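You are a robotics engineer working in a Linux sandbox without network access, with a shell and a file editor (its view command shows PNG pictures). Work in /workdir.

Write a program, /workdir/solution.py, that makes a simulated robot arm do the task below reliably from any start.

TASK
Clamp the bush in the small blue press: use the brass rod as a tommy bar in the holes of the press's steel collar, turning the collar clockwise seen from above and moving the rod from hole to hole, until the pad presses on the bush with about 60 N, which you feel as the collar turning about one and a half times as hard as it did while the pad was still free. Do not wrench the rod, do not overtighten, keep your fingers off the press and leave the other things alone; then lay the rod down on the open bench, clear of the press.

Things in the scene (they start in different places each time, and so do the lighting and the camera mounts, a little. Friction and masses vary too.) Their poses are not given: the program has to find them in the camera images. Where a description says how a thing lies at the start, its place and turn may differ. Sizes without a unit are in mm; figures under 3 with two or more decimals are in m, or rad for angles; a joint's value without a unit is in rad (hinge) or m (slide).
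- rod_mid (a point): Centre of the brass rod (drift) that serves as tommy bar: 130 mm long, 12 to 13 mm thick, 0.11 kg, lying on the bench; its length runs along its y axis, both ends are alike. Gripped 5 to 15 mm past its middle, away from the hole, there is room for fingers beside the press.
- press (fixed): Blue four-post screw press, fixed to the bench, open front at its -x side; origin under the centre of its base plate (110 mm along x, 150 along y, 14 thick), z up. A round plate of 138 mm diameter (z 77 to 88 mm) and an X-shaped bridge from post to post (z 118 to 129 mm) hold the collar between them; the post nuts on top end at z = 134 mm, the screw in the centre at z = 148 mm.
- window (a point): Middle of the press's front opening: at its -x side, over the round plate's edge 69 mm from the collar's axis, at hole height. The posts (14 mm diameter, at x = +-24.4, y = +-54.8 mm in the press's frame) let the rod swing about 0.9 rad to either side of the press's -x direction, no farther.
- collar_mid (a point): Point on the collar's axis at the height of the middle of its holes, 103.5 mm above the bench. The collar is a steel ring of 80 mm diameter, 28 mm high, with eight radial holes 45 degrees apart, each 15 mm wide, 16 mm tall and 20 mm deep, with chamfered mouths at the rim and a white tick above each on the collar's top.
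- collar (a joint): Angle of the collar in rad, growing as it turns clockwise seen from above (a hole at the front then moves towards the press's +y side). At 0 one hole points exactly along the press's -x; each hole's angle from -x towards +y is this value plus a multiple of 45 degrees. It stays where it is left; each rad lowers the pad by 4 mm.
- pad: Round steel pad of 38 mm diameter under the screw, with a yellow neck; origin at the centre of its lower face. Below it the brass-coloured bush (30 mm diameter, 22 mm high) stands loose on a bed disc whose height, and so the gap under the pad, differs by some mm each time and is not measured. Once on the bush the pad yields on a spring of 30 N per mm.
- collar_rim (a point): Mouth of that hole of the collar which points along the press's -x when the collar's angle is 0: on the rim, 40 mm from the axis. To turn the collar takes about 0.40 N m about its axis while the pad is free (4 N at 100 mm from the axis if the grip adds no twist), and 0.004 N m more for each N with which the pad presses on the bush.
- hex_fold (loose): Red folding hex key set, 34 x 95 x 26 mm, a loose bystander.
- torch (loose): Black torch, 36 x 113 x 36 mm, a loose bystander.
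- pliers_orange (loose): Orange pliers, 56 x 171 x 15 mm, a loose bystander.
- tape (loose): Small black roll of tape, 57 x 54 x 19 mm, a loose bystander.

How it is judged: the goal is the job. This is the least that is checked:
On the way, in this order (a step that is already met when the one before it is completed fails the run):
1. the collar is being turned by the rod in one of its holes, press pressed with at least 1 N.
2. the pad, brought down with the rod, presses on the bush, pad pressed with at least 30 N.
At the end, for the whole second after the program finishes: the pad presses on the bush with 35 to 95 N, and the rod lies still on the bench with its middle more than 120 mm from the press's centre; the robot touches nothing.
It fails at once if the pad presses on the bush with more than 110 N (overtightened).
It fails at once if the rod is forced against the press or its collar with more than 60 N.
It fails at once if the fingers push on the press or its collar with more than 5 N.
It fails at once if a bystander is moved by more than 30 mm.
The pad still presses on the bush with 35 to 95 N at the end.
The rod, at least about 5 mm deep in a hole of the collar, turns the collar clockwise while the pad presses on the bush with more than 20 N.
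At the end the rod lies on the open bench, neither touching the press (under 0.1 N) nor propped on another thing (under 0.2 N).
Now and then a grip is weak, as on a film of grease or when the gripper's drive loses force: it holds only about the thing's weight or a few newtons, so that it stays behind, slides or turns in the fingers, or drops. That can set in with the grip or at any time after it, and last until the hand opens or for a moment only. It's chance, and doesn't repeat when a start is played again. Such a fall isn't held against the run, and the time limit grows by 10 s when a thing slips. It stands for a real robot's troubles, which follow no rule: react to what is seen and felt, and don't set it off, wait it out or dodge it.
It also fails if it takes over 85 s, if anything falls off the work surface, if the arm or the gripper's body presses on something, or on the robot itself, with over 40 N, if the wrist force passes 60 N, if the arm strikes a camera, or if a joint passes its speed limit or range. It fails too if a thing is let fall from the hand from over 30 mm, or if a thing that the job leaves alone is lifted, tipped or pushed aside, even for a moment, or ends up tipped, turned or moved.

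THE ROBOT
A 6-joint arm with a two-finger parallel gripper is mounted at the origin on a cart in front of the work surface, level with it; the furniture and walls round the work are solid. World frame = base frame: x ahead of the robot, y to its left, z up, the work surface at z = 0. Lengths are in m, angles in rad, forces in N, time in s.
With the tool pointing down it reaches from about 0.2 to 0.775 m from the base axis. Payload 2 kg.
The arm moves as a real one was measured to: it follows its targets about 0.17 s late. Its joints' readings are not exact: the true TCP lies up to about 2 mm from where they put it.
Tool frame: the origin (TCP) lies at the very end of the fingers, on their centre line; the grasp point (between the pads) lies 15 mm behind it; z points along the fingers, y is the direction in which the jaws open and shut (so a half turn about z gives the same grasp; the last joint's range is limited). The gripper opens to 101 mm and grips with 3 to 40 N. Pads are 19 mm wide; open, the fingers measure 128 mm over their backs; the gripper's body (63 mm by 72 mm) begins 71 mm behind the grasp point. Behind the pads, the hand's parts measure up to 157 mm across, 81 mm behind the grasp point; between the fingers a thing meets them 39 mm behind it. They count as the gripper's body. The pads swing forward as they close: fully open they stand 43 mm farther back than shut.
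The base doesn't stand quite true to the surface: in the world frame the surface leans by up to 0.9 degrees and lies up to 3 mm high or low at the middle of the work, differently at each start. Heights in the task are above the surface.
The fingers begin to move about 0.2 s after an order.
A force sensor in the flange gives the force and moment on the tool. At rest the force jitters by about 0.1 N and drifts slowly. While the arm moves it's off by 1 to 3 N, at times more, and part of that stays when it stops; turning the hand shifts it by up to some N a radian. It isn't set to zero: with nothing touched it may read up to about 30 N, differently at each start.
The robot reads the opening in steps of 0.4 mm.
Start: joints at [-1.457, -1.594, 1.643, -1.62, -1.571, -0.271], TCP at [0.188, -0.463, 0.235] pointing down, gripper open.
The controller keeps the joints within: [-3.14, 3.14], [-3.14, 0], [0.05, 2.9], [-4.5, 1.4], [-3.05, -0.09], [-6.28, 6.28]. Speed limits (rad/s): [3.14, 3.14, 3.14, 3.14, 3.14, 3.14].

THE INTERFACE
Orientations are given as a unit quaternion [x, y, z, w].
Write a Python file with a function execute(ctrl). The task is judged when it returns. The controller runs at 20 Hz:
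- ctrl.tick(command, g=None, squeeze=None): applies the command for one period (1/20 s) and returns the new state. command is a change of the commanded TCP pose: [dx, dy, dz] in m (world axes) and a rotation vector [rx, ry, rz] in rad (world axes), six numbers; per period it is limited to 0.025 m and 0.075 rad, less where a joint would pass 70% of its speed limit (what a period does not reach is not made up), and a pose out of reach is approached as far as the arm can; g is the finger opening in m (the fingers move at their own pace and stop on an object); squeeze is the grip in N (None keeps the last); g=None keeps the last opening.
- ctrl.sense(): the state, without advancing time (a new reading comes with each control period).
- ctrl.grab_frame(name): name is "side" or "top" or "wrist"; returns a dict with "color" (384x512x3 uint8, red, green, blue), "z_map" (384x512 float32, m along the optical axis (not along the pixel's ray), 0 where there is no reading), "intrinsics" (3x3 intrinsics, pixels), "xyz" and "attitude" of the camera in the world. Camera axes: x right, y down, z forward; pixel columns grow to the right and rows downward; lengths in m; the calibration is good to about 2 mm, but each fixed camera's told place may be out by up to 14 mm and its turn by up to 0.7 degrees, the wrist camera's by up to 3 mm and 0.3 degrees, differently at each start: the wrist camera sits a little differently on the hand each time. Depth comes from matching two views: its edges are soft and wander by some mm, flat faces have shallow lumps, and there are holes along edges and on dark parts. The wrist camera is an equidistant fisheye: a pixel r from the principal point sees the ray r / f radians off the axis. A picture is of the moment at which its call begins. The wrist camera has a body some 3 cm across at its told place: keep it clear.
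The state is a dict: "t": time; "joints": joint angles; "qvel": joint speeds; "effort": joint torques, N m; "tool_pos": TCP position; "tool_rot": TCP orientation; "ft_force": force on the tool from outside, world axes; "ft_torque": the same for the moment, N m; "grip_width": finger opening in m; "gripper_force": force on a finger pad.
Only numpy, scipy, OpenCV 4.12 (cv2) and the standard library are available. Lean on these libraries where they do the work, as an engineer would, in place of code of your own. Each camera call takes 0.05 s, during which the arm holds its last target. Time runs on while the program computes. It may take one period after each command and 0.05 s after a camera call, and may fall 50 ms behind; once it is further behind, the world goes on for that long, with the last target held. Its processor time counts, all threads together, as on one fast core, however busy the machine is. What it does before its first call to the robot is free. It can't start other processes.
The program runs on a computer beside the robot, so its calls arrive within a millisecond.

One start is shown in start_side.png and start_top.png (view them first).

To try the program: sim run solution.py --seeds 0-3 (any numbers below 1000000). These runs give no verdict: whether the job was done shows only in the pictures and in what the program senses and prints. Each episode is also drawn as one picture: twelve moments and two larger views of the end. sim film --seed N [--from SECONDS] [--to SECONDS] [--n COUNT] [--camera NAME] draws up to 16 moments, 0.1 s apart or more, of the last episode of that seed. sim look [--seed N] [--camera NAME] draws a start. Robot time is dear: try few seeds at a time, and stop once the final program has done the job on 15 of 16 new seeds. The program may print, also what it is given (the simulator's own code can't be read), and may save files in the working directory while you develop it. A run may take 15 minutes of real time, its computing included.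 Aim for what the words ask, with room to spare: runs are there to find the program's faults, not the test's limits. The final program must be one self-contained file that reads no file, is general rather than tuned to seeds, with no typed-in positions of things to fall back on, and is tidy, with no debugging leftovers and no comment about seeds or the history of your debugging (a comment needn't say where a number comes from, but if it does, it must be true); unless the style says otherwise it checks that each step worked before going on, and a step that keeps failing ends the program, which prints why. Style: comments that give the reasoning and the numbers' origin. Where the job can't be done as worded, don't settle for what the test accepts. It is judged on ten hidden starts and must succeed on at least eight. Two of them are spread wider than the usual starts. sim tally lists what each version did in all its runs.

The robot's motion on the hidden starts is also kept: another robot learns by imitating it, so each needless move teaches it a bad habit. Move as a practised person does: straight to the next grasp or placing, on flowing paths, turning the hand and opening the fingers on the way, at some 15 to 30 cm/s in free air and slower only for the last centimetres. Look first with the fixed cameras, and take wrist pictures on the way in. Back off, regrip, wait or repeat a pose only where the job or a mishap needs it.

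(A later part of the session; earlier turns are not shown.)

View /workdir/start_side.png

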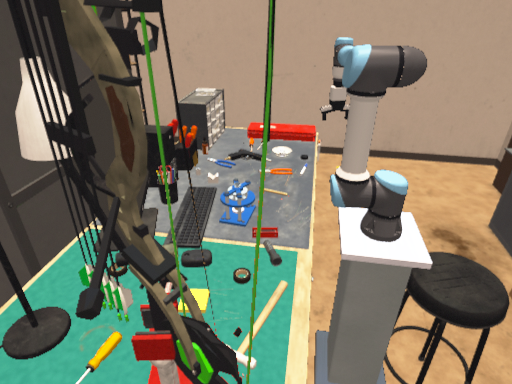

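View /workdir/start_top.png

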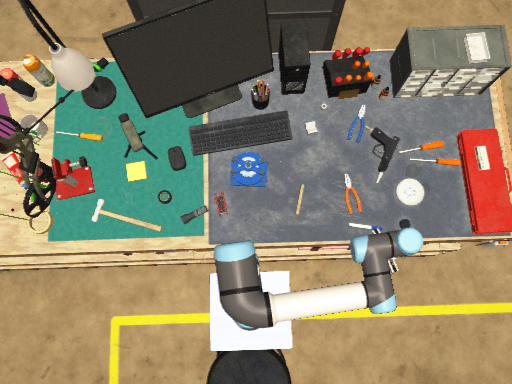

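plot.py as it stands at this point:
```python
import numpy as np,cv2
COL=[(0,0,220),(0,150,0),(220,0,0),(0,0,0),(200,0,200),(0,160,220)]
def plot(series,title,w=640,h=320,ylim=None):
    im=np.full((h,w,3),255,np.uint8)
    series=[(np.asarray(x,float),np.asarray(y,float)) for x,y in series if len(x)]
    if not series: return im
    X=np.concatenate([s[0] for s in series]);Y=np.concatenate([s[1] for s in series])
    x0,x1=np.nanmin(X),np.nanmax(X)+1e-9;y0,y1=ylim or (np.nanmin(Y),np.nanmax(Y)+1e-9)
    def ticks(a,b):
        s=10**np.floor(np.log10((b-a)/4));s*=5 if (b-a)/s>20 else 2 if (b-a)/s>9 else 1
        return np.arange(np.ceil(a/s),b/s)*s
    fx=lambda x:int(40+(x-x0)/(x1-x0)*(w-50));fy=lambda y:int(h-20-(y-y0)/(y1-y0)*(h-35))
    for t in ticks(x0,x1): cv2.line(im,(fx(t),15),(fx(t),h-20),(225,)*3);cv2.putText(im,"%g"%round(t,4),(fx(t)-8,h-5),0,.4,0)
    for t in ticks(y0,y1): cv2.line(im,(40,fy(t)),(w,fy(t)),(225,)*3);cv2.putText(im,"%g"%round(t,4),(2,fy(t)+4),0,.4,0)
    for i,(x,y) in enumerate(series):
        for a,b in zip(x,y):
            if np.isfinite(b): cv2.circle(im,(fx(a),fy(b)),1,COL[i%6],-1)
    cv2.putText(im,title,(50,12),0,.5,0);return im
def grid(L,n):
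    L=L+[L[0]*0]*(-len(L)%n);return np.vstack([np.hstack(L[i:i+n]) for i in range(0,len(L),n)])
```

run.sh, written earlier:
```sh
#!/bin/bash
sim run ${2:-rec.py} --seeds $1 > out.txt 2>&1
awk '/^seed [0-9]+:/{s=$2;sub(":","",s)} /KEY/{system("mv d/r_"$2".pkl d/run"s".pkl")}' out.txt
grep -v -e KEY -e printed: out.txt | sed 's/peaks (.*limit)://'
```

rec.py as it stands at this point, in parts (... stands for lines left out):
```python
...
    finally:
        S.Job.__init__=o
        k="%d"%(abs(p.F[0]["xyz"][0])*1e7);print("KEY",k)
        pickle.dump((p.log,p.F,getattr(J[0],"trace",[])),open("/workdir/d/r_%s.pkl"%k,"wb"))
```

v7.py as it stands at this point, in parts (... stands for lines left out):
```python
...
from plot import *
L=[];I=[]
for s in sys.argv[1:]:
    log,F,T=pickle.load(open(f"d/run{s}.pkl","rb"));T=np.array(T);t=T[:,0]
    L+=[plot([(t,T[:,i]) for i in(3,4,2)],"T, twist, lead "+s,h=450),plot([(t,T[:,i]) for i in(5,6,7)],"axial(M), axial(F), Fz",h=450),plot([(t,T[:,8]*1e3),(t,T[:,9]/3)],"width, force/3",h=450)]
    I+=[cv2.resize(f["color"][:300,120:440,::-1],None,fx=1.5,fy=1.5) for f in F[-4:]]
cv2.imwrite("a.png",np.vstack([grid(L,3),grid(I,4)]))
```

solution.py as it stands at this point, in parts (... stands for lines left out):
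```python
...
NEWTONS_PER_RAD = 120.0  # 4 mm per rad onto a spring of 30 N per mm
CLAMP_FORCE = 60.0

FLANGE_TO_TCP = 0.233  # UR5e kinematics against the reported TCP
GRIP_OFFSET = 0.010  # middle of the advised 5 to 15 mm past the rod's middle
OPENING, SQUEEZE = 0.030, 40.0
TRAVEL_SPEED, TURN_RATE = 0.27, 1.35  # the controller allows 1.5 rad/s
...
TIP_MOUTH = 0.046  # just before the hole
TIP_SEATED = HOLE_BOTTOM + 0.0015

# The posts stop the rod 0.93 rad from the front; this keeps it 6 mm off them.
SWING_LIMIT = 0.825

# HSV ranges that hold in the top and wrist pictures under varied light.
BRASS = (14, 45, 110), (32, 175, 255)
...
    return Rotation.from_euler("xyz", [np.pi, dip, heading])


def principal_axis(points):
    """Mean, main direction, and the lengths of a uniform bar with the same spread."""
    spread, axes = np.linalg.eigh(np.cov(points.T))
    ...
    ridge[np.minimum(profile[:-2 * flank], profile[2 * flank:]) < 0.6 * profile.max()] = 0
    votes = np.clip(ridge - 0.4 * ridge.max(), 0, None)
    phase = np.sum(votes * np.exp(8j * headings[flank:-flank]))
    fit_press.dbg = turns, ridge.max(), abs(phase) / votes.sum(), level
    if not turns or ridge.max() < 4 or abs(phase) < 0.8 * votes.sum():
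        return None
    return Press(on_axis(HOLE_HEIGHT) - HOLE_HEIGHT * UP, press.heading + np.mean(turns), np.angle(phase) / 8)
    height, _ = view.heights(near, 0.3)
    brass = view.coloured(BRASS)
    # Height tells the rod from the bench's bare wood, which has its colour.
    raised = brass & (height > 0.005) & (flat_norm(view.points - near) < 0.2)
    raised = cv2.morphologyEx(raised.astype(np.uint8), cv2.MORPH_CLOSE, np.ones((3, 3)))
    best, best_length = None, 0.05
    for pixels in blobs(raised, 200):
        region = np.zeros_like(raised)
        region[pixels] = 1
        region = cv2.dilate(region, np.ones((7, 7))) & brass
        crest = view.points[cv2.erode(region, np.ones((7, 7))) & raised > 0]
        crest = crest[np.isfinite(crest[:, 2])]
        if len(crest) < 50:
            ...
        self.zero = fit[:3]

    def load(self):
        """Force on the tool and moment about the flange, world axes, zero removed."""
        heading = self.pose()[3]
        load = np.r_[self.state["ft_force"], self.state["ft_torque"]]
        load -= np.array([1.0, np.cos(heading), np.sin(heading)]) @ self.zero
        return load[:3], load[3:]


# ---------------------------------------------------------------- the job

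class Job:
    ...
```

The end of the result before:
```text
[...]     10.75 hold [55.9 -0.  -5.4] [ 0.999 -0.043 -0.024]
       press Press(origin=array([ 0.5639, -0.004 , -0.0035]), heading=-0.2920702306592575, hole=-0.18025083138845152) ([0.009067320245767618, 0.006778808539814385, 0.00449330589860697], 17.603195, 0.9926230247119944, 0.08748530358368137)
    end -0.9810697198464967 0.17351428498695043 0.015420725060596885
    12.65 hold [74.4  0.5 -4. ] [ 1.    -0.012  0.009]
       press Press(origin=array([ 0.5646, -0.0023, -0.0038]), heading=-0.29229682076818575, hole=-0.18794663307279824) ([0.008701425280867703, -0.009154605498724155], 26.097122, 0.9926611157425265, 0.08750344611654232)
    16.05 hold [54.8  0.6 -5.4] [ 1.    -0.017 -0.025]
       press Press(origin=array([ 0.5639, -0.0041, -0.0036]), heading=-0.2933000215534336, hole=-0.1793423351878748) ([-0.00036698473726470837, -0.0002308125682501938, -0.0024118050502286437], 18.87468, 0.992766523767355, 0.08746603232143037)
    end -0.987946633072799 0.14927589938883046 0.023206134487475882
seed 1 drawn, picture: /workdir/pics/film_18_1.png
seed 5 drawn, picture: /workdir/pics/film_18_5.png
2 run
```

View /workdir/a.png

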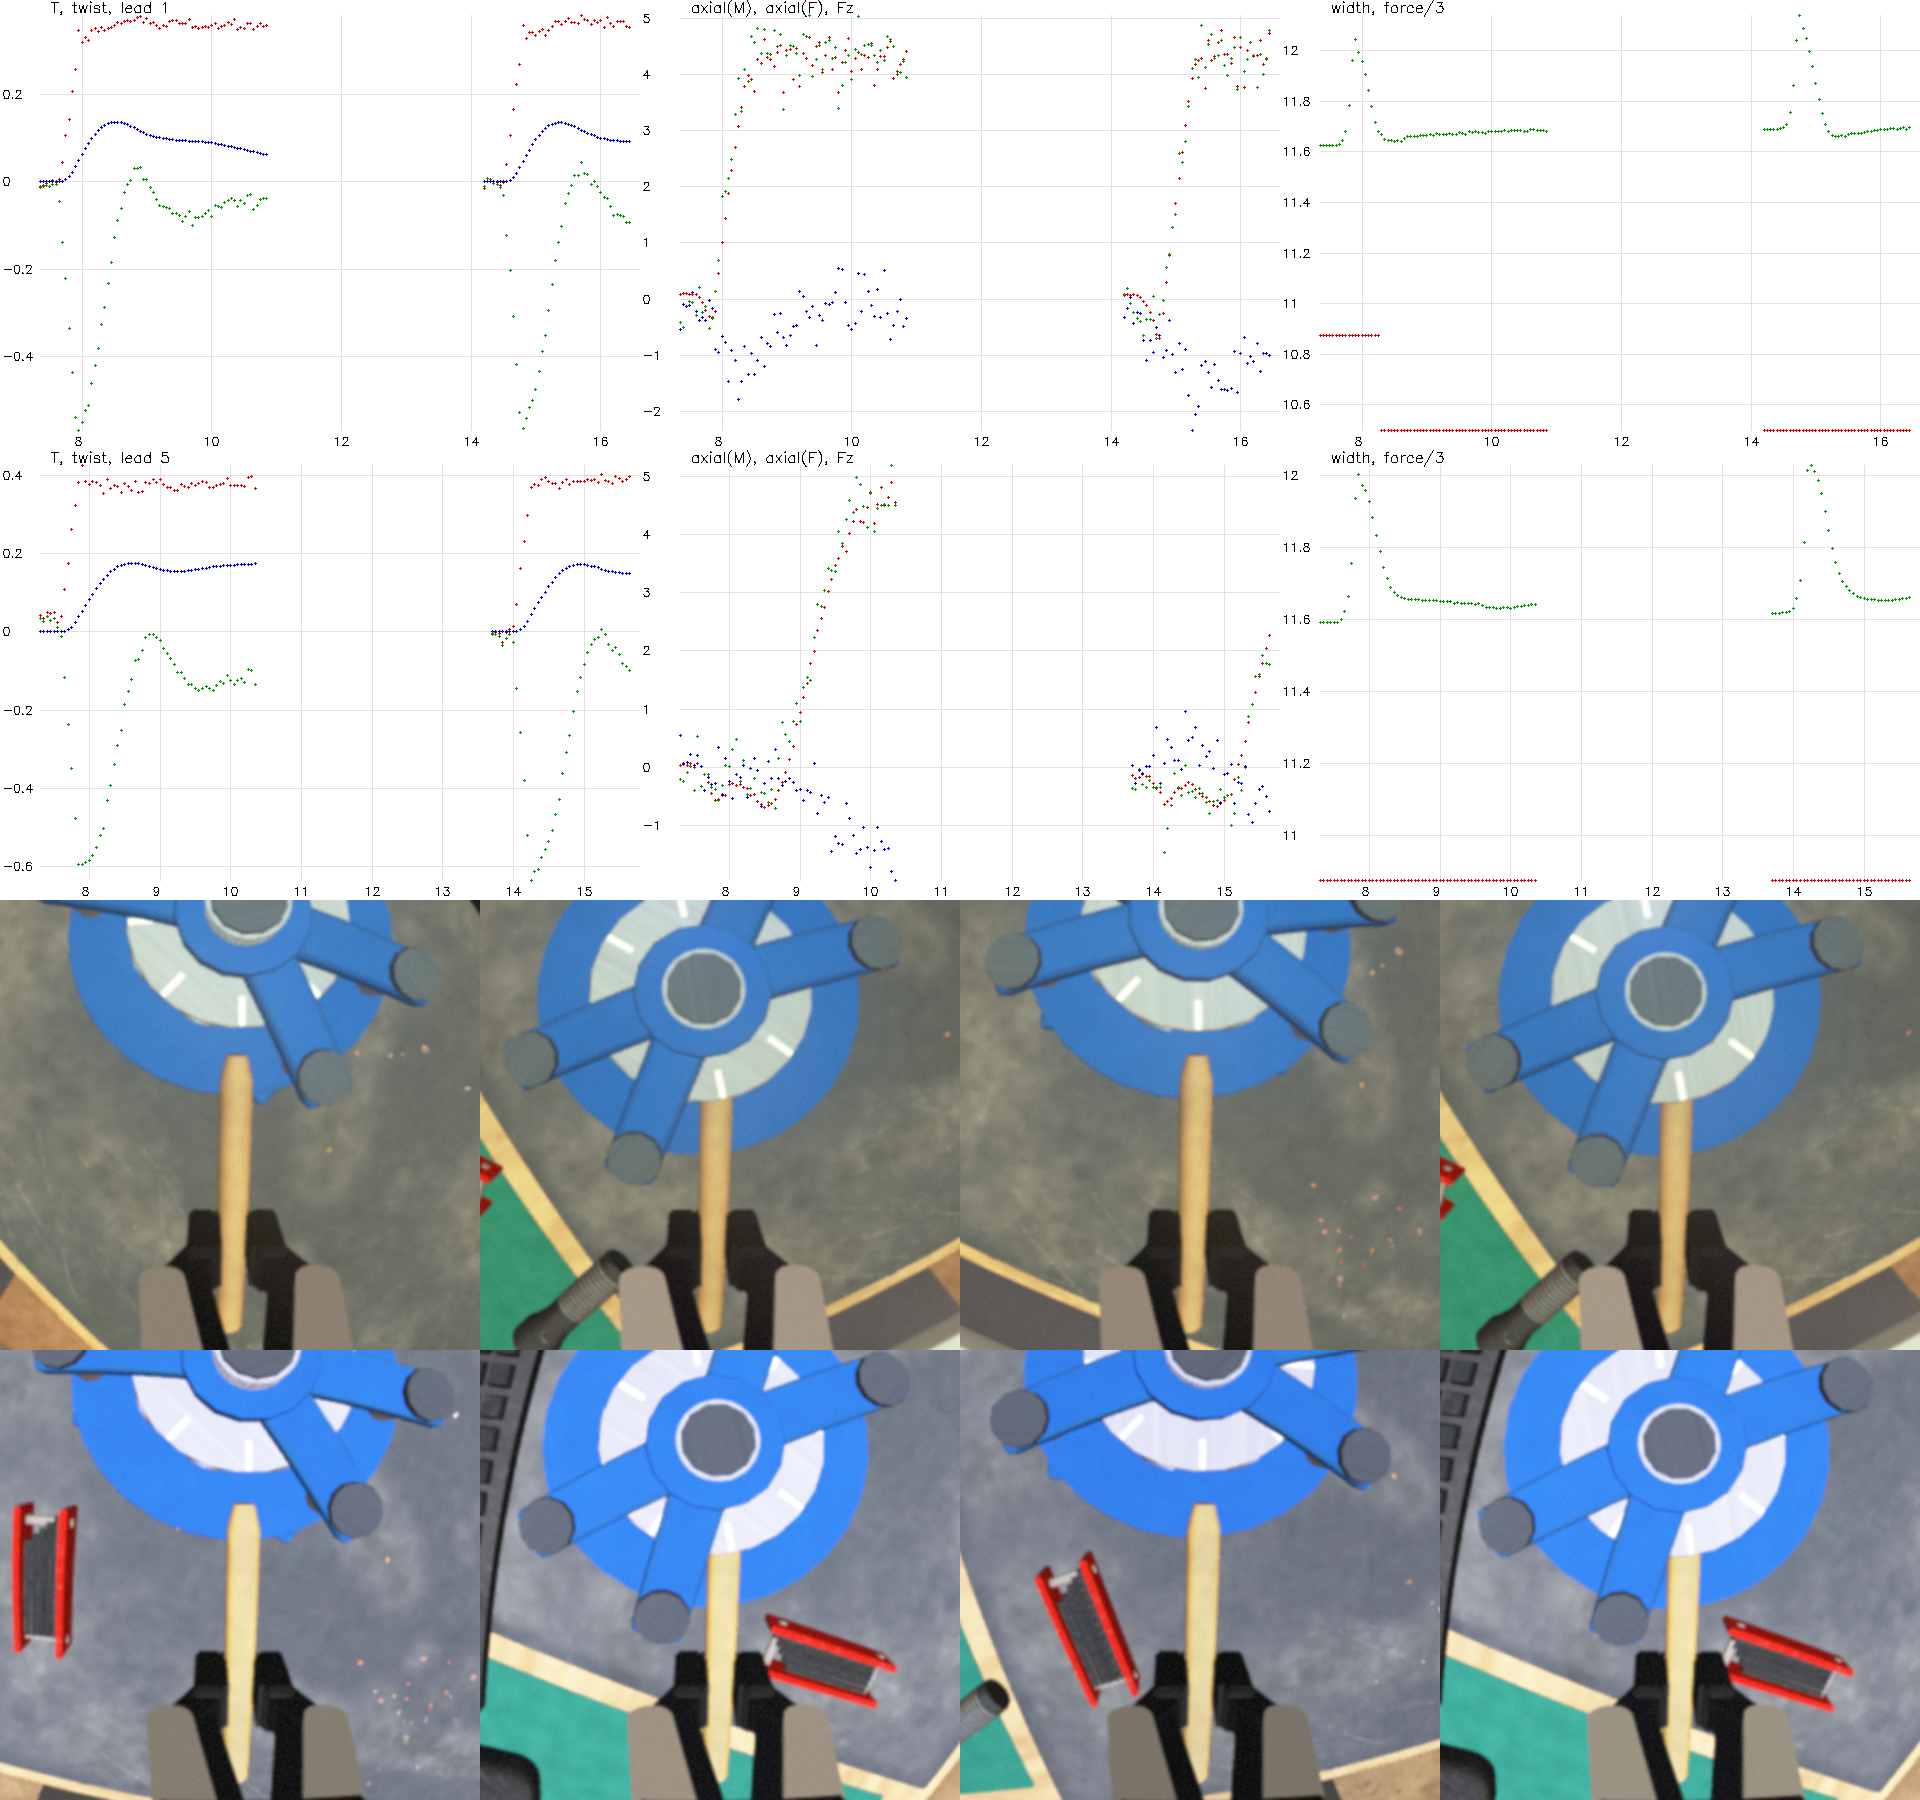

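```bash
cd /workdir; python3 - <<'E'
s=open("solution.py").read()
s=s[:s.index("# ---------------------------------------------------------------- the job")]
def rep(a,b):
    global s
    assert a in s,a
    s=s.replace(a,b)
rep("    fit_press.dbg = turns, ridge.max(), abs(phase) / votes.sum(), level\n","")
rep('FLANGE_TO_TCP = 0.233  # UR5e kinematics against the reported TCP\n','''# The sensor's moments equal the wrist joints' torques, so they are taken about
# the height of those joints: by the arm's kinematics, this far above the rod.
MOMENT_ARM = 0.329

''')
rep('''# The posts stop the rod 0.93 rad from the front; this keeps it 6 mm off them.
SWING_LIMIT = 0.825
''','''# Under load the rod cocks in its hole and leads it by this much (measured on the ticks).
SLACK = 0.15
# A hole is worked between these angles either side of the front. They span a
# quarter turn and keep the rod, cocked or not, about 5 mm off the posts.
STROKE_START, STROKE_END = 0.845, 0.755
''')
rep('''def principal_axis''','''def raised(pose, rise):
    return pose + np.r_[rise * UP, 0.0, 0.0]


def principal_axis''')
rep('''    raised = brass & (height > 0.005) & (flat_norm(view.points - near) < 0.2)
    raised = cv2.morphologyEx(raised.astype''','''    solid = brass & (height > 0.005) & (flat_norm(view.points - near) < 0.25)
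    solid = cv2.morphologyEx(solid.astype''')
rep("blobs(raised, 200)","blobs(solid, 200)");rep("zeros_like(raised)","zeros_like(solid)");rep("& raised > 0","& solid > 0")
rep('''        """Force on the tool and moment about the flange, world axes, zero removed."""
''','''        """Force on the rod in world axes, and its twist about the hand's upright axis.

        The level force is taken from the tilting moments, which on their long
        arm are ten times quieter than the force channels.
        """
''')
rep("        return load[:3], load[3:]","        return np.array([-load[4] / MOMENT_ARM, load[3] / MOMENT_ARM, load[2]]), load[5]")
s+='''class Gauge:
    """Infers the pad's force from the torque felt against the collar's angle."""

    def __init__(self):
        self.samples = []

    def force_at(self, angle):
        """The pad's force with the collar at `angle`, or 0 while no contact is felt."""
        if len(self.samples) < 16:
            return 0.0
        angles, torques = np.transpose(self.samples)
        # Clamping takes half a radian, so the pad was free on what lies farther back.
        free = np.median(torques[:max(8, np.sum(angles < angles[-1] - 0.7))][-40:])
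        forces = (torques[-8:] - free) / TORQUE_PER_NEWTON
        if np.median(forces) < 10:
            return 0.0
        return np.median(forces + NEWTONS_PER_RAD * (angle - angles[-8:]))


class BenchMap:
    """Where the wrist camera has seen bare bench."""

    CELL, SIZE = 0.006, 340

    def __init__(self):
        self.bare = np.zeros((self.SIZE, self.SIZE), np.uint8)

    def cells(self, points):
        index = np.clip(np.round(points[..., :2] / self.CELL).astype(int) + self.SIZE // 2, 0, self.SIZE - 1)
        return index[..., 0], index[..., 1]

    def add(self, view):
        height, _ = view.heights(view.eye, 0.3)
        self.bare[self.cells(view.points[::2, ::2][np.abs(height[::2, ::2]) < 0.003])] = 1

    def room(self, points):
        """Distance from each point to the nearest place not known to be bare."""
        return self.CELL * cv2.distanceTransform(self.bare, cv2.DIST_L2, 3)[self.cells(points)]


# ---------------------------------------------------------------- the job

class Job:
    def __init__(self, ctrl):
        self.arm = Arm(ctrl)
        self.parked = self.arm.target
        top = self.arm.look("top")
        height, self.top_bench = top.heights(np.zeros(3), 0.8)
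        self.press = survey_press(top, height, self.top_bench)
        self.rod = survey_rod(top, self.top_bench)  # where it was last known to be
        if self.rod is None:
            raise Failure("the rod is not in the top picture")
        self.first_rod = self.top_error = self.bench = self.hold = None
        self.sightings = []  # (hand's heading, where the axis then seemed to be)
        self.axis, self.eccentricity = 0j, 0j
        self.gauge, self.bench_map = Gauge(), BenchMap()
        self.clamped = False

    # ------------------------------------------------------------ looking

    def look(self):
        view = self.arm.look()
        self.bench_map.add(view)
        _, self.bench = view.heights(view.eye, 0.3)
        return view

    def measure_hold(self, view, tip_hidden=False):
        """How the rod sits in the hand, from its tip or else from its rear end."""
        hand, to_tool = self.arm.pose(), self.arm.rotation().inv()
        end = -1 if tip_hidden else 1
        rod = fit_rod(view, hand[:3], end * (along(hand[3]) - 0.5 * UP))
        if rod is None:
            return None
        axis = to_tool.apply(end * rod.axis)
        return Hold(to_tool.apply(rod.mid - hand[:3]) + ROD_LENGTH / 2 * axis, np.arctan2(axis[2], axis[0]))

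    def check_hold(self, view):
        """Allow for a small shift of the rod in the fingers; a large one needs a new grip."""
        hold = self.measure_hold(view)
        if hold is None:
            raise Slip("the rod is not seen in the fingers")
        self.hold = hold
        if abs(hold.dip) > 0.1 or abs(hold.tip[0] - ROD_LENGTH / 2 - GRIP_OFFSET) > 0.008:
            raise Slip("the rod sits askew in the fingers")

    def sight_press(self, view):
        """Update the press and the collar's angle from a wrist picture."""
        seen = fit_press(view, self.press)
        for _ in range(3):
            if seen is None:
                self.arm.stay(0.2)
                seen = fit_press(self.look(), self.press)
        if seen is None:
            raise Failure("the collar's holes cannot be made out")
        if self.press.hole is not None:
            seen = seen._replace(hole=self.press.hole + wrap(seen.hole - self.press.hole, HOLE_PITCH))
        self.press = seen
        self.sightings.append((self.arm.pose()[3], complex(*seen.origin[:2])))

        # The camera's mounting error turns with the hand, so the axis seems to
        # circle its true place. Until sightings from different headings show
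        # that circle, the rod's apparent sideways offset in the jaws hints at it.
        headings, places = np.transpose(self.sightings)
        trust = 0.2  # 0.4 mm of scatter in a sighting against 2 mm of doubt in the hint
        terms = np.r_[np.c_[np.ones(len(places)), np.exp(1j * headings)], [[0, trust]]]
        values = np.r_[places, -1j * trust * self.hold.tip[1]]
        self.axis, self.eccentricity = np.linalg.lstsq(terms, values, rcond=None)[0]

    # ------------------------------------------------------------ geometry

    def from_press(self, points):
        return flat_norm(points - self.press.origin)

    def rod_points(self, pose):
        """Points along the held rod, tip first, with the hand at `pose`."""
        axis = np.array([np.cos(self.hold.dip), 0.0, np.sin(self.hold.dip)])
        return pose[:3] + hand_down(*pose[3:]).apply(self.hold.tip - np.outer(np.linspace(0, ROD_LENGTH, 5), axis))

    def pose_for(self, heading, radius, lead=0.0):
        """Hand pose that holds the rod level at hole height, its tip `radius` from the axis.

        `lead` cocks the rod clockwise about a point just inside the hole's mouth.
        """
        pivot, attitude = COLLAR_RADIUS - 0.006, (heading - lead, -self.hold.dip)
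        centre = self.press.origin + HOLE_HEIGHT * UP
        if self.sightings:
            drift = self.eccentricity * (np.exp(1j * attitude[0]) - np.exp(1j * self.sightings[-1][0]))
            centre = centre + [drift.real, drift.imag, 0.0]
        tip = centre - pivot * along(heading) + (pivot - radius) * along(attitude[0])
        return np.r_[tip - hand_down(*attitude).apply(self.hold.tip), attitude]

    def carry(self, goal):
        """Take the rod to `goal`, bowing the way outwards only as far as the press demands."""
        def clearance(poses):
            return min(self.from_press(self.rod_points(pose)).min() for pose in poses)

        start = self.arm.target
        via = (start + goal) / 2
        wanted = min(PLATE_RADIUS + 0.025, clearance([start, goal]) - 0.002)
        outwards = along(heading_of(via[:3] - self.press.origin))
        for _ in range(10):
            if clearance(np.r_[np.linspace(start, via, 6), np.linspace(via, goal, 6)]) >= wanted:
                break
            via[:3] += 0.015 * outwards
        self.arm.move(via)
        self.arm.move(goal)

    # ------------------------------------------------------------ picking and placing

    def approach_rod(self):
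        """Come down towards the rod and find it exactly on the way."""
        arm, guess = self.arm, self.rod
        beside_press = self.from_press(guess.mid) < 0.15
        # Of the two ends, the one that costs the least turning becomes the tip.
        handy = (arm.target[3] + self.press.heading + STROKE_START / 2) / 2
        if beside_press:
            handy = heading_of(self.press.origin - guess.mid)
        heading = handy + wrap(heading_of(guess.axis) - handy, np.pi)
        over = np.r_[guess.mid - 0.025 * along(heading), heading, 0.0]
        over[2] = max(over[2], 0.05) if beside_press else over[2]
        arm.opening = 0.07  # keeps the fingers out of the picture
        arm.move(raised(over, 0.13))
        arm.move(raised(over, 0.08), 0.16)
        for _ in range(3):
            rod = fit_rod(self.look(), guess.mid, along(heading) * (-1 if beside_press else 1))
            if rod is not None:
                break
            arm.stay(0.2)
        else:
            raise Slip("the rod is not where it was seen")
        self.rod = rod = Rod(rod.mid, rod.axis * np.sign(rod.axis @ along(heading)))
        if self.first_rod is None:
            # The top camera is out by nearly the same at the press as at the rod.
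            self.first_rod, self.top_error = rod, rod.mid - guess.mid
            origin = self.press.origin + self.top_error
            self.press = self.press._replace(origin=np.r_[origin[:2], self.bench(origin)])

    def grasp_pose(self):
        """The usual grip, or one farther back where the press leaves the hand no room."""
        mid, axis = self.rod
        dip = -np.arcsin(axis[2])
        dip = np.clip(dip, -0.5, 0.3) if abs(dip) > 0.04 else 0.0
        heading = self.arm.target[3] + wrap(heading_of(axis) - self.arm.target[3])
        for offset in np.arange(GRIP_OFFSET, 0.056, 0.005):
            place = mid - offset * axis - 0.005 * UP
            floor = self.bench(place) + 0.001 + 0.010 * abs(np.sin(dip))  # tilting lowers a pad's corner
            place[2] = max(place[2], floor)
            # High up only the fingers pass the round plate; low down the gripper's body does too.
            sideways = abs(np.sin(heading - heading_of(self.press.origin - place)))
            needed = 0.02 if place[2] - floor > 0.06 else 0.045
            if self.from_press(place) > PLATE_RADIUS + needed + 0.02 * sideways:
                return np.r_[place, heading, dip]
        raise Failure("the rod lies too close to the press to be gripped")

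    def pick(self):
        arm = self.arm
        self.approach_rod()
        grasp = self.grasp_pose()
        arm.opening = OPENING
        arm.move(raised(grasp, 0.028), 0.16)
        arm.tare()
        arm.touching = True
        arm.move(grasp, 0.07)
        arm.stay(0.1)
        # The pads swing down as they close: give way if they reach the bench.
        for arm.opening in np.r_[np.linspace(OPENING - 0.004, 2 * ROD_RADIUS, 6), np.zeros(7)]:
            if arm.load()[0][2] > 4 and arm.state["gripper_force"] < 5:
                arm.shift(raised(np.zeros(5), 0.0004))
            arm.step(arm.target)
        if not 0.008 < arm.state["grip_width"] < 0.016:
            raise Slip("the fingers did not close on the rod")
        arm.holding = True

        mid, axis = self.rod
        tip = mid + ROD_LENGTH / 2 * axis
        self.hold = Hold(hand_down(*grasp[3:]).inv().apply(tip - grasp[:3]), -np.arcsin(axis[2]) - grasp[4])
        if self.from_press(tip) < TIP_MOUTH and tip[2] > self.press.origin[2] + PLATE_TOP:
            arm.move(arm.target - np.r_[0.025 * axis, 0.0, 0.0], 0.04)  # it was left in a hole
        self.back_away(rise=0.006)
        arm.move(np.r_[arm.target[:2], max(arm.target[2], self.bench(grasp) + 0.075), arm.target[3], 0.0], 0.2)
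        arm.touching = False
        self.check_hold(self.look())

    def back_away(self, rise=0.0):
        """Move straight away from the press until the whole rod is outside it."""
        arm = self.arm
        missing = PLATE_RADIUS + 0.02 - self.from_press(self.rod_points(arm.target)).min()
        if missing > 0:
            outwards = along(heading_of(arm.target[:3] - self.press.origin))
            arm.move(raised(arm.target, rise), 0.06)
            arm.move(arm.target + np.r_[missing * outwards, 0.0, 0.0], 0.12)

    def free_spot(self):
        """The nearest place with room for the rod and fingers, or else where it first lay."""
        hand = self.arm.target
        shifts = np.mgrid[-0.2:0.201:0.01, -0.2:0.201:0.01, 0:1].reshape(3, -1).T
        spots = hand[:3] + shifts[np.argsort(flat_norm(shifts))]
        points = spots[:, None] + np.outer(np.linspace(-0.5, 0.5, 7) * ROD_LENGTH, along(hand[3]))
        good = (self.bench_map.room(points).min(1) > 0.045) & (flat_norm(spots) > 0.28)
        good &= (self.from_press(spots) > 0.165) & (self.from_press(points).min(1) > TIP_AWAY)
        if good.any():
            return spots[good.argmax()], hand[3]
        return self.first_rod.mid, hand[3] + wrap(heading_of(self.first_rod.axis) - hand[3], np.pi)

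    def lay_down(self):
        arm, hold = self.arm, self.hold
        self.back_away()
        spot, heading = self.free_spot()
        mid = np.r_[spot[:2], self.bench(spot) + ROD_RADIUS]
        # A rod that hangs askew lands on its low end and is tipped flat about that.
        ahead = np.hypot(hold.tip[0], hold.tip[2] + 0.003)
        grip = hold.tip - ahead * np.array([np.cos(hold.dip), 0.0, np.sin(hold.dip)])
        grip[2] = np.clip(grip[2], -0.0055, 0.0)
        flat = np.r_[mid + (ROD_LENGTH / 2 - ahead) * along(heading) - hand_down(heading).apply(grip), heading, 0.0]
        low_end = ahead if hold.dip > 0 else ahead - ROD_LENGTH
        landing = [flat + low_end * np.r_[(1 - np.cos(dip)) * along(heading) + np.sin(dip) * UP, 0.0, 0.0]
                   for dip in np.linspace(hold.dip, 0.0, 2 + int(abs(hold.dip) / 0.25))]
        self.carry(raised(landing[0], 0.065))
        arm.tare()
        arm.touching = True
        arm.move(raised(landing[0], 0.012), 0.16)
        for pose in landing:
            arm.move(raised(pose, 0.003), 0.06)
        for pose in arm.path(raised(flat, -0.008), 0.01):
            arm.step(pose)
            if arm.load()[0][2] > 3 or arm.state["tool_pos"][2] < flat[2] + 0.001:
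                break
        arm.halt()
        arm.holding, arm.opening = False, OPENING
        self.rod = Rod(mid, along(heading))
        for _ in range(20):
            arm.step(arm.target)
            if arm.state["grip_width"] > 0.016:
                return
        raise Failure("the fingers do not open")

    def rests_clear(self, rod):
        """Whether the rod lies flat on the bench, well away from the press."""
        ends = rod.mid + np.outer([-0.5, 0.5], ROD_LENGTH * rod.axis)
        return (np.all(ends[:, 2] - self.bench(ends) < ROD_RADIUS + 0.004)
                and self.from_press(rod.mid) > 0.135 and self.from_press(ends).min() > 0.095)

    # ------------------------------------------------------------ working the press

    def next_hole(self):
        """Heading of the hole that gives the longest stroke."""
        limit = self.press.heading + STROKE_START
        return limit - (limit - self.press.hole) % HOLE_PITCH

    def swing(self, start, end):
        """Take the tip round the collar from one heading to another."""
        for heading in np.linspace(start, end, int(abs(end - start) / (TURN_RATE * DT)) + 2)[1:]:
            self.arm.step(self.pose_for(heading, TIP_SWING))
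            if flat_norm(self.arm.load()[0]) > 5:
                raise Slip("the rod caught on the press between holes")

    def insert(self, hole):
        """Slide the rod into the hole near heading `hole`; returns the exact heading."""
        arm = self.arm
        for _ in range(3):
            arm.move(self.pose_for(hole, TIP_MOUTH), 0.032)
            view = self.look()
            self.check_hold(view)
            self.sight_press(view)
            hole += wrap(self.press.hole - hole, HOLE_PITCH)
            arm.tare()
            arm.touching = True
            arm.step(self.pose_for(hole, TIP_MOUTH - 0.0015))
            seated = self.pose_for(hole, TIP_SEATED)
            for pose in [*arm.path(seated, 0.035), seated, seated]:
                arm.step(pose)
                if flat_norm(arm.load()[0]) > 8:
                    break
            else:
                return hole
            arm.halt()
            if flat_norm(arm.target - seated) < 0.004:
                return hole
            arm.move(self.pose_for(hole, TIP_SWING), 0.06)
            arm.stay(0.2)
            arm.touching = False
        raise Slip("the rod does not enter the hole")

    def stroke(self, hole):
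        """Turn the collar until the rod nears the far post or the bush is clamped, then draw out."""
        arm = self.arm
        first = -self.press.hole  # the collar's angle, up to a constant
        last_heading = self.press.heading - STROKE_END - SLACK
        heading, radius, lead, resting = hole, TIP_SEATED, 0.0, 0

        def angle_at(hand_heading):
            return first + max(0.0, hole - SLACK - hand_heading)

        for tick in range(200):
            force, twist = arm.load()
            hand = arm.pose()
            torque = twist + np.cross(hand[:3] - [self.axis.real, self.axis.imag, 0.0], force)[2]
            angle = angle_at(hand[3])
            self.press = self.press._replace(hole=-angle)
            if arm.state["gripper_force"] < SQUEEZE / 3 or arm.state["grip_width"] > 0.0135:
                raise Slip("the grip gave way under load")
            if np.linalg.norm(force) > 25 or torque > FREE_TORQUE + 120 * TORQUE_PER_NEWTON:
                raise Slip("the rod jammed")
            if angle > first + 0.05:
                self.gauge.samples.append((angle, torque))

            # The hand lags its target, so the force is judged at the target.
            coming = self.gauge.force_at(angle_at(arm.target[3]))
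            to_go = min(arm.target[3] - last_heading, (CLAMP_FORCE - coming) / NEWTONS_PER_RAD)
            resting = resting + 1 if to_go < 0.02 else 0
            if resting > 5:
                break
            heading -= np.clip(to_go, 0.0, (0.35 if coming else 0.7) * DT)

            # The rod is cocked until the fingers' twist is 0.7 of the torque.
            # More twist would prise them open; less would wedge the rod hard
            # between the hole's two walls. Lengthwise the hand gives way.
            if tick < 4:
                lead += 0.025
            elif not resting:
                lead = np.clip(lead - 0.015 * (twist + 0.7 * torque), -0.1, 0.3)
            radius = np.clip(radius - 1.2e-5 * force @ along(hand[3]), TIP_SEATED - 0.004, TIP_SEATED + 0.005)
            arm.step(self.pose_for(heading, radius, lead))

        # Ease off by the rod's play in the hole and straighten it while drawing out.
        play = 0.045
        arm.move(self.pose_for(heading + play, radius + 0.006, lead + play - 0.7 * SLACK), 0.06)
        arm.move(self.pose_for(heading + play, TIP_SWING, lead + play - SLACK), 0.08)
        view = self.look()
        self.sight_press(view)
        arm.touching = False
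        self.clamped = self.gauge.force_at(-self.press.hole) > CLAMP_FORCE - 9
        hold = self.measure_hold(view, tip_hidden=True)
        if hold is not None and hold.tip[0] > self.hold.tip[0] + 0.008:
            raise Slip("the rod is staying behind in the hole")
        return hole + first + self.press.hole

    def clamp(self):
        arm = self.arm
        # The first hole lies in this half of the opening, so the rod enters there.
        heading = self.press.heading + STROKE_START / 2
        self.carry(self.pose_for(heading, TIP_AWAY + 0.015))
        self.check_hold(self.look())
        arm.move(self.pose_for(heading, TIP_SWING + 0.010), 0.15)
        arm.move(self.pose_for(heading, TIP_SWING), 0.035)
        view = self.look()
        self.check_hold(view)
        self.sight_press(view)
        arm.tare()
        for _ in range(10):
            hole = self.next_hole()
            self.swing(heading, hole)
            heading = self.stroke(self.insert(hole))
            if self.clamped:
                return
        raise Failure("the collar does not get any harder to turn")

    # ------------------------------------------------------------ mishaps

    def recover(self):
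        """Set a badly held rod down, or find a lost one. True if it was lost."""
        arm = self.arm
        arm.halt()
        arm.touching = True
        try:
            if arm.holding:
                if self.from_press(self.rod_points(arm.target)[0]) < TIP_MOUTH:
                    del self.gauge.samples[-3:]
                    arm.move(arm.target - np.r_[0.03 * along(arm.target[3]), 0.0, 0.0], 0.05)
                self.back_away()
                arm.stay(0.3)
                hanging = Hold(np.array([0.0, 0.0, ROD_LENGTH / 2 + GRIP_OFFSET]), np.pi / 2)
                self.hold = self.measure_hold(self.look()) or hanging
                self.lay_down()
                return
        except Slip:
            arm.halt()
        self.search()

    def search(self):
        """Look for the rod under the hand, then with the top camera, at last with the arm aside."""
        arm = self.arm
        hand = arm.target
        arm.opening = OPENING
        arm.move(raised(hand, 0.03), 0.15)
        arm.opening = 0.07
        arm.move(np.r_[hand[:2] - 0.03 * along(hand[3])[:2], 0.19, hand[3], 0.0], 0.2)
        arm.stay(0.3)
        self.rod = fit_rod(self.look(), hand[:3], along(hand[3]) * (-1 if self.from_press(hand[:3]) < 0.17 else 1))
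        for place in (arm.target, self.parked):
            if self.rod is None:
                arm.move(place)
                rod = survey_rod(arm.look("top"), self.top_bench)
                if rod is not None:
                    self.rod = Rod(rod.mid + self.top_error, rod.axis)
        if self.rod is None:
            raise Failure("the rod cannot be found")

    def run(self):
        arm = self.arm
        for _ in range(6):
            try:
                self.pick()
                if not self.clamped:
                    self.clamp()
                self.lay_down()
            except Slip as slip:
                print(f"{arm.state['t']:.1f} s: {slip}")
                self.recover()
            if self.clamped:
                arm.move(raised(arm.target, max(0.0, 0.08 - arm.target[2])), 0.2)
                arm.stay(0.3)
                self.rod = fit_rod(self.look(), self.rod.mid, self.rod.axis) or self.rod
                if self.rests_clear(self.rod):
                    print(f"done: the bush is clamped with about {self.gauge.force_at(-self.press.hole):.0f} N")
                    return
        raise Failure("the rod could not be kept in hand")


def execute(ctrl):
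    try:
        Job(ctrl).run()
    except Failure as failure:
        print("stopped:", failure)
'''
rep("self.first_rod = self.top_error = self.bench = self.hold = None","self.first_rod = self.bench = self.hold = None\n        self.top_error = np.zeros(3)")
rep(' True if it was lost."""','"""')
open("solution.py","w").write(s)
E
cat > rec.py <<'E'
import sys,pickle,numpy as np,traceback,importlib
sys.path.insert(0,"/workdir");sys.dont_write_bytecode=True
np.set_printoptions(precision=4,suppress=True,linewidth=200,legacy="1.25")
import solution as S
class P:
    def __init__(s,c): s.c=c;s.log=[];s.F=[];s.trace=[];s.notes=[]
    def sense(s): return s.c.sense()
    def send(s,c,g,squeeze,stack): return s.c.tick(c,g,squeeze)
    def tick(s,c,g=None,squeeze=None):
        f=sys._getframe(2);L=f.f_locals;st=[]
        if f.f_code.co_name=="stroke":
            a=L["arm"].state;s.trace.append([a["t"],L["angle"],L["lead"],L["torque"],L["twist"],L["force"]@S.along(L["hand"][3]),(L["radius"]-S.TIP_SEATED)*1e3,L["force"][2],L["coming"],L["hand"][3]])
        while f and f.f_code.co_name!="run": st.append(f.f_code.co_name);f=f.f_back
        r=s.send(c,g,squeeze,st);s.log.append(dict(r,cmd=np.array(c),g=g,st=st));return r
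    def grab_frame(s,n):
        st=s.c.sense();f=s.c.grab_frame(n);s.F.append(dict(f,s=st,name=n));return f
def execute(ctrl,cls=P):
    importlib.reload(S)
    p=cls(ctrl);J=[]
    class Job(S.Job):
        def __init__(s,*a): J.append(s);super().__init__(*a)
        def measure_hold(s,v,tip_hidden=False):
            h=super().measure_hold(v,tip_hidden);p.notes.append("%.2f hold %s %s"%(s.arm.state["t"],h and ((h.tip*1e3).round(1),round(h.dip,3)),"rear"*tip_hidden));return h
        def sight_press(s,v):
            o=s.press;super().sight_press(v);q=s.press
            p.notes.append("%.2f   press d=%s dhead=%.3f dhole=%.3f hole=%.3f ecc=%s"%(s.arm.state["t"],((q.origin-o.origin)*1e3).round(1),q.heading-o.heading,q.hole-(o.hole or q.hole),s.next_hole()-q.heading,np.round(s.eccentricity*1e3,1)))
    S.Job=Job
    try: S.execute(p)
    except Exception: print(traceback.format_exc())
    finally:
        k="%d"%(abs(p.F[0]["xyz"][0])*1e7);print("KEY",k)
        pickle.dump((p.log,p.F,p.trace,p.notes,J[0].gauge.samples,tuple(J[0].press)),open("/workdir/d/r_%s.pkl"%k,"wb"))
E
cat > v7.py <<'E'
import pickle,sys
from plot import *
L=[];I=[]
for s in sys.argv[1:]:
    log,F,T,N,G,_=pickle.load(open(f"d/run{s}.pkl","rb"));print("seed",s);print("\n".join(N))
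    tt=np.array([l["t"] for l in log]);print("gaps",[(round(a,2),round(b,2)) for a,b in zip(tt,np.diff(tt)) if b>.11])
    if not T: continue
    T=np.array(T);t=T[:,0]
    L+=[plot([(t,T[:,i]) for i in(3,4,2)],"T, twist, lead "+s,h=380),plot([(t,T[:,i]) for i in(5,6,7)],"axial, dr, Fz",h=380),plot([np.transpose(G)],"T vs angle",h=380)]
cv2.imwrite("a.png",grid(L,3))
E
./run.sh 0-3; python3 v7.py 0 1 2 3
```

View /workdir/a.png

```text
seed 0: ran (19.1 s)
   {'wrist_N': 9.72, 'joint_speed': 0.54}
    done: the bush is clamped with about 60 N
seed 1: ran (19.45 s)
   {'wrist_N': 10.48, 'joint_speed': 0.56}
    done: the bush is clamped with about 58 N
seed 2: ran (19.6 s)
   {'wrist_N': 12.02, 'joint_speed': 0.55}
    done: the bush is clamped with about 65 N
seed 3: ran (19.5 s)
   {'wrist_N': 11.32, 'joint_speed': 0.54}
    done: the bush is clamped with about 60 N
seed 0 drawn, picture: /workdir/pics/film_22_0.png
seed 1 drawn, picture: /workdir/pics/film_22_1.png
seed 2 drawn, picture: /workdir/pics/film_22_2.png
seed 3 drawn, picture: /workdir/pics/film_22_3.png
4 run
seed 0
3.55 hold (array([74.8,  0.2, -2.6]), 0.017) 
5.00 hold (array([74.9, -0.2, -2.9]), 0.01) 
5.70 hold (array([74.3, -0. , -2.6]), 0.017) 
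5.70   press d=[-3.3 -6.4 -3.3] dhead=0.080 dhole=0.000 hole=0.312 ecc=(-0+0j)
6.10 hold (array([74.3, -0.1, -2.7]), 0.016) 
6.10   press d=[ 0.3 -0.2  0. ] dhead=0.028 dhole=-0.002 hole=0.282 ecc=(0.1+0.1j)
9.40   press d=[ 1.5 -1.  -0. ] dhead=0.013 dhole=-0.068 hole=0.790 ecc=(0.6+1.7j)
9.40 hold (array([70.2,  0. , -3.6]), -0.021) rear
10.95 hold (array([74.3, -0. , -2.7]), 0.016) 
10.95   press d=[-1.7  0.1  0. ] dhead=-0.043 dhole=0.053 hole=0.100 ecc=(0.2+1.4j)
14.70   press d=[ 1.4  0.2 -0.1] dhead=0.031 dhole=-0.044 hole=0.347 ecc=(0.3+1.4j)
14.70 hold (array([64.2,  0.1, -5. ]), -0.046) rear
gaps []
seed 1
3.70 hold (array([74.4, -2.3, -3.5]), 0.018) 
4.95 hold (array([74.5, -2.5, -4.8]), -0.014) 
5.65 hold (array([74.3, -2.2, -3.7]), 0.016) 
5.65   press d=[-1.3  3.5 -1.8] dhead=-0.064 dhole=0.000 hole=0.723 ecc=2.2j
6.20 hold (array([73.8, -2.2, -3.8]), 0.014) 
6.20   press d=[-0.1 -0.5  0.1] dhead=-0.002 dhole=0.006 hole=0.732 ecc=(-0.4+2.3j)
10.20   press d=[ 5.2  1.4 -0.1] dhead=0.036 dhole=-0.032 hole=0.794 ecc=(-0.2+4j)
10.20 hold (array([70.2, -2.3, -4. ]), 0.012) rear
11.75 hold (array([73.8, -2.2, -3.8]), 0.014) 
11.75   press d=[-5.3 -1.7  0.1] dhead=-0.034 dhole=0.018 hole=0.061 ecc=(-0.2+4j)
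15.25   press d=[ 3.5  2.1 -0.1] dhead=0.024 dhole=-0.017 hole=0.497 ecc=(-0.2+4j)
15.25 hold (array([67.5, -2.1, -5.2]), -0.013) rear
gaps []
seed 2
4.05 hold (array([73.9,  0. , -4.4]), 0.011) 
5.00 hold (array([74.5, -0.2, -4.6]), 0.004) 
5.70 hold (array([74.5, -0.6, -5.2]), -0.007) 
5.70   press d=[ 2.5  1.3 -0.2] dhead=0.069 dhole=0.000 hole=0.229 ecc=0.6j
6.15 hold (array([74. , -0.3, -5.7]), -0.019) 
6.15   press d=[0.1 0.  0. ] dhead=0.021 dhole=0.004 hole=0.212 ecc=(-0+0.4j)
9.40   press d=[1.3 1.1 0. ] dhead=0.007 dhole=-0.030 hole=0.830 ecc=(-1.3+0.9j)
9.40 hold (array([67.5,  0.3, -4.7]), -0.026) rear
10.95 hold (array([73.9,  0. , -4.4]), 0.01) 
10.95   press d=[-1.3 -2.3  0.1] dhead=-0.023 dhole=0.008 hole=0.076 ecc=(-1.5+0.9j)
15.10   press d=[ 1.4  2.2 -0.2] dhead=0.025 dhole=-0.013 hole=0.840 ecc=(-1.5+0.9j)
15.10 hold (array([68.6,  0.7, -4.5]), -0.015) rear
gaps []
seed 3
3.90 hold (array([75.1, -0.5, -4.7]), -0.003) 
5.05 hold (array([74.6, -0.7, -5.6]), -0.023) 
5.75 hold (array([74.2, -1. , -7.1]), -0.063) 
5.75   press d=[ 4.8 -3.2 -2.3] dhead=0.012 dhole=0.000 hole=0.642 ecc=(-0+1j)
6.30 hold (array([73.4, -0.7, -5. ]), -0.007) 
6.30   press d=[ 0.1 -0.3  0.1] dhead=-0.001 dhole=-0.001 hole=0.642 ecc=(-0.5+0.5j)
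10.15   press d=[ 1.8 -2.  -0.1] dhead=0.031 dhole=-0.040 hole=0.798 ecc=(1.3+1.9j)
10.15 hold (array([70.9,  0.2, -5.3]), -0.01) rear
11.70 hold (array([73.9, -0.6, -5. ]), -0.007) 
11.70   press d=[-2.3  1.8  0.2] dhead=-0.031 dhole=0.011 hole=0.840 ecc=(1.1+1.8j)
15.55   press d=[ 2.1 -1.4 -0.2] dhead=0.022 dhole=-0.028 hole=0.270 ecc=(1.2+1.8j)
15.55 hold (array([69.9,  0.3, -5.2]), -0.011) rear
gaps []
```

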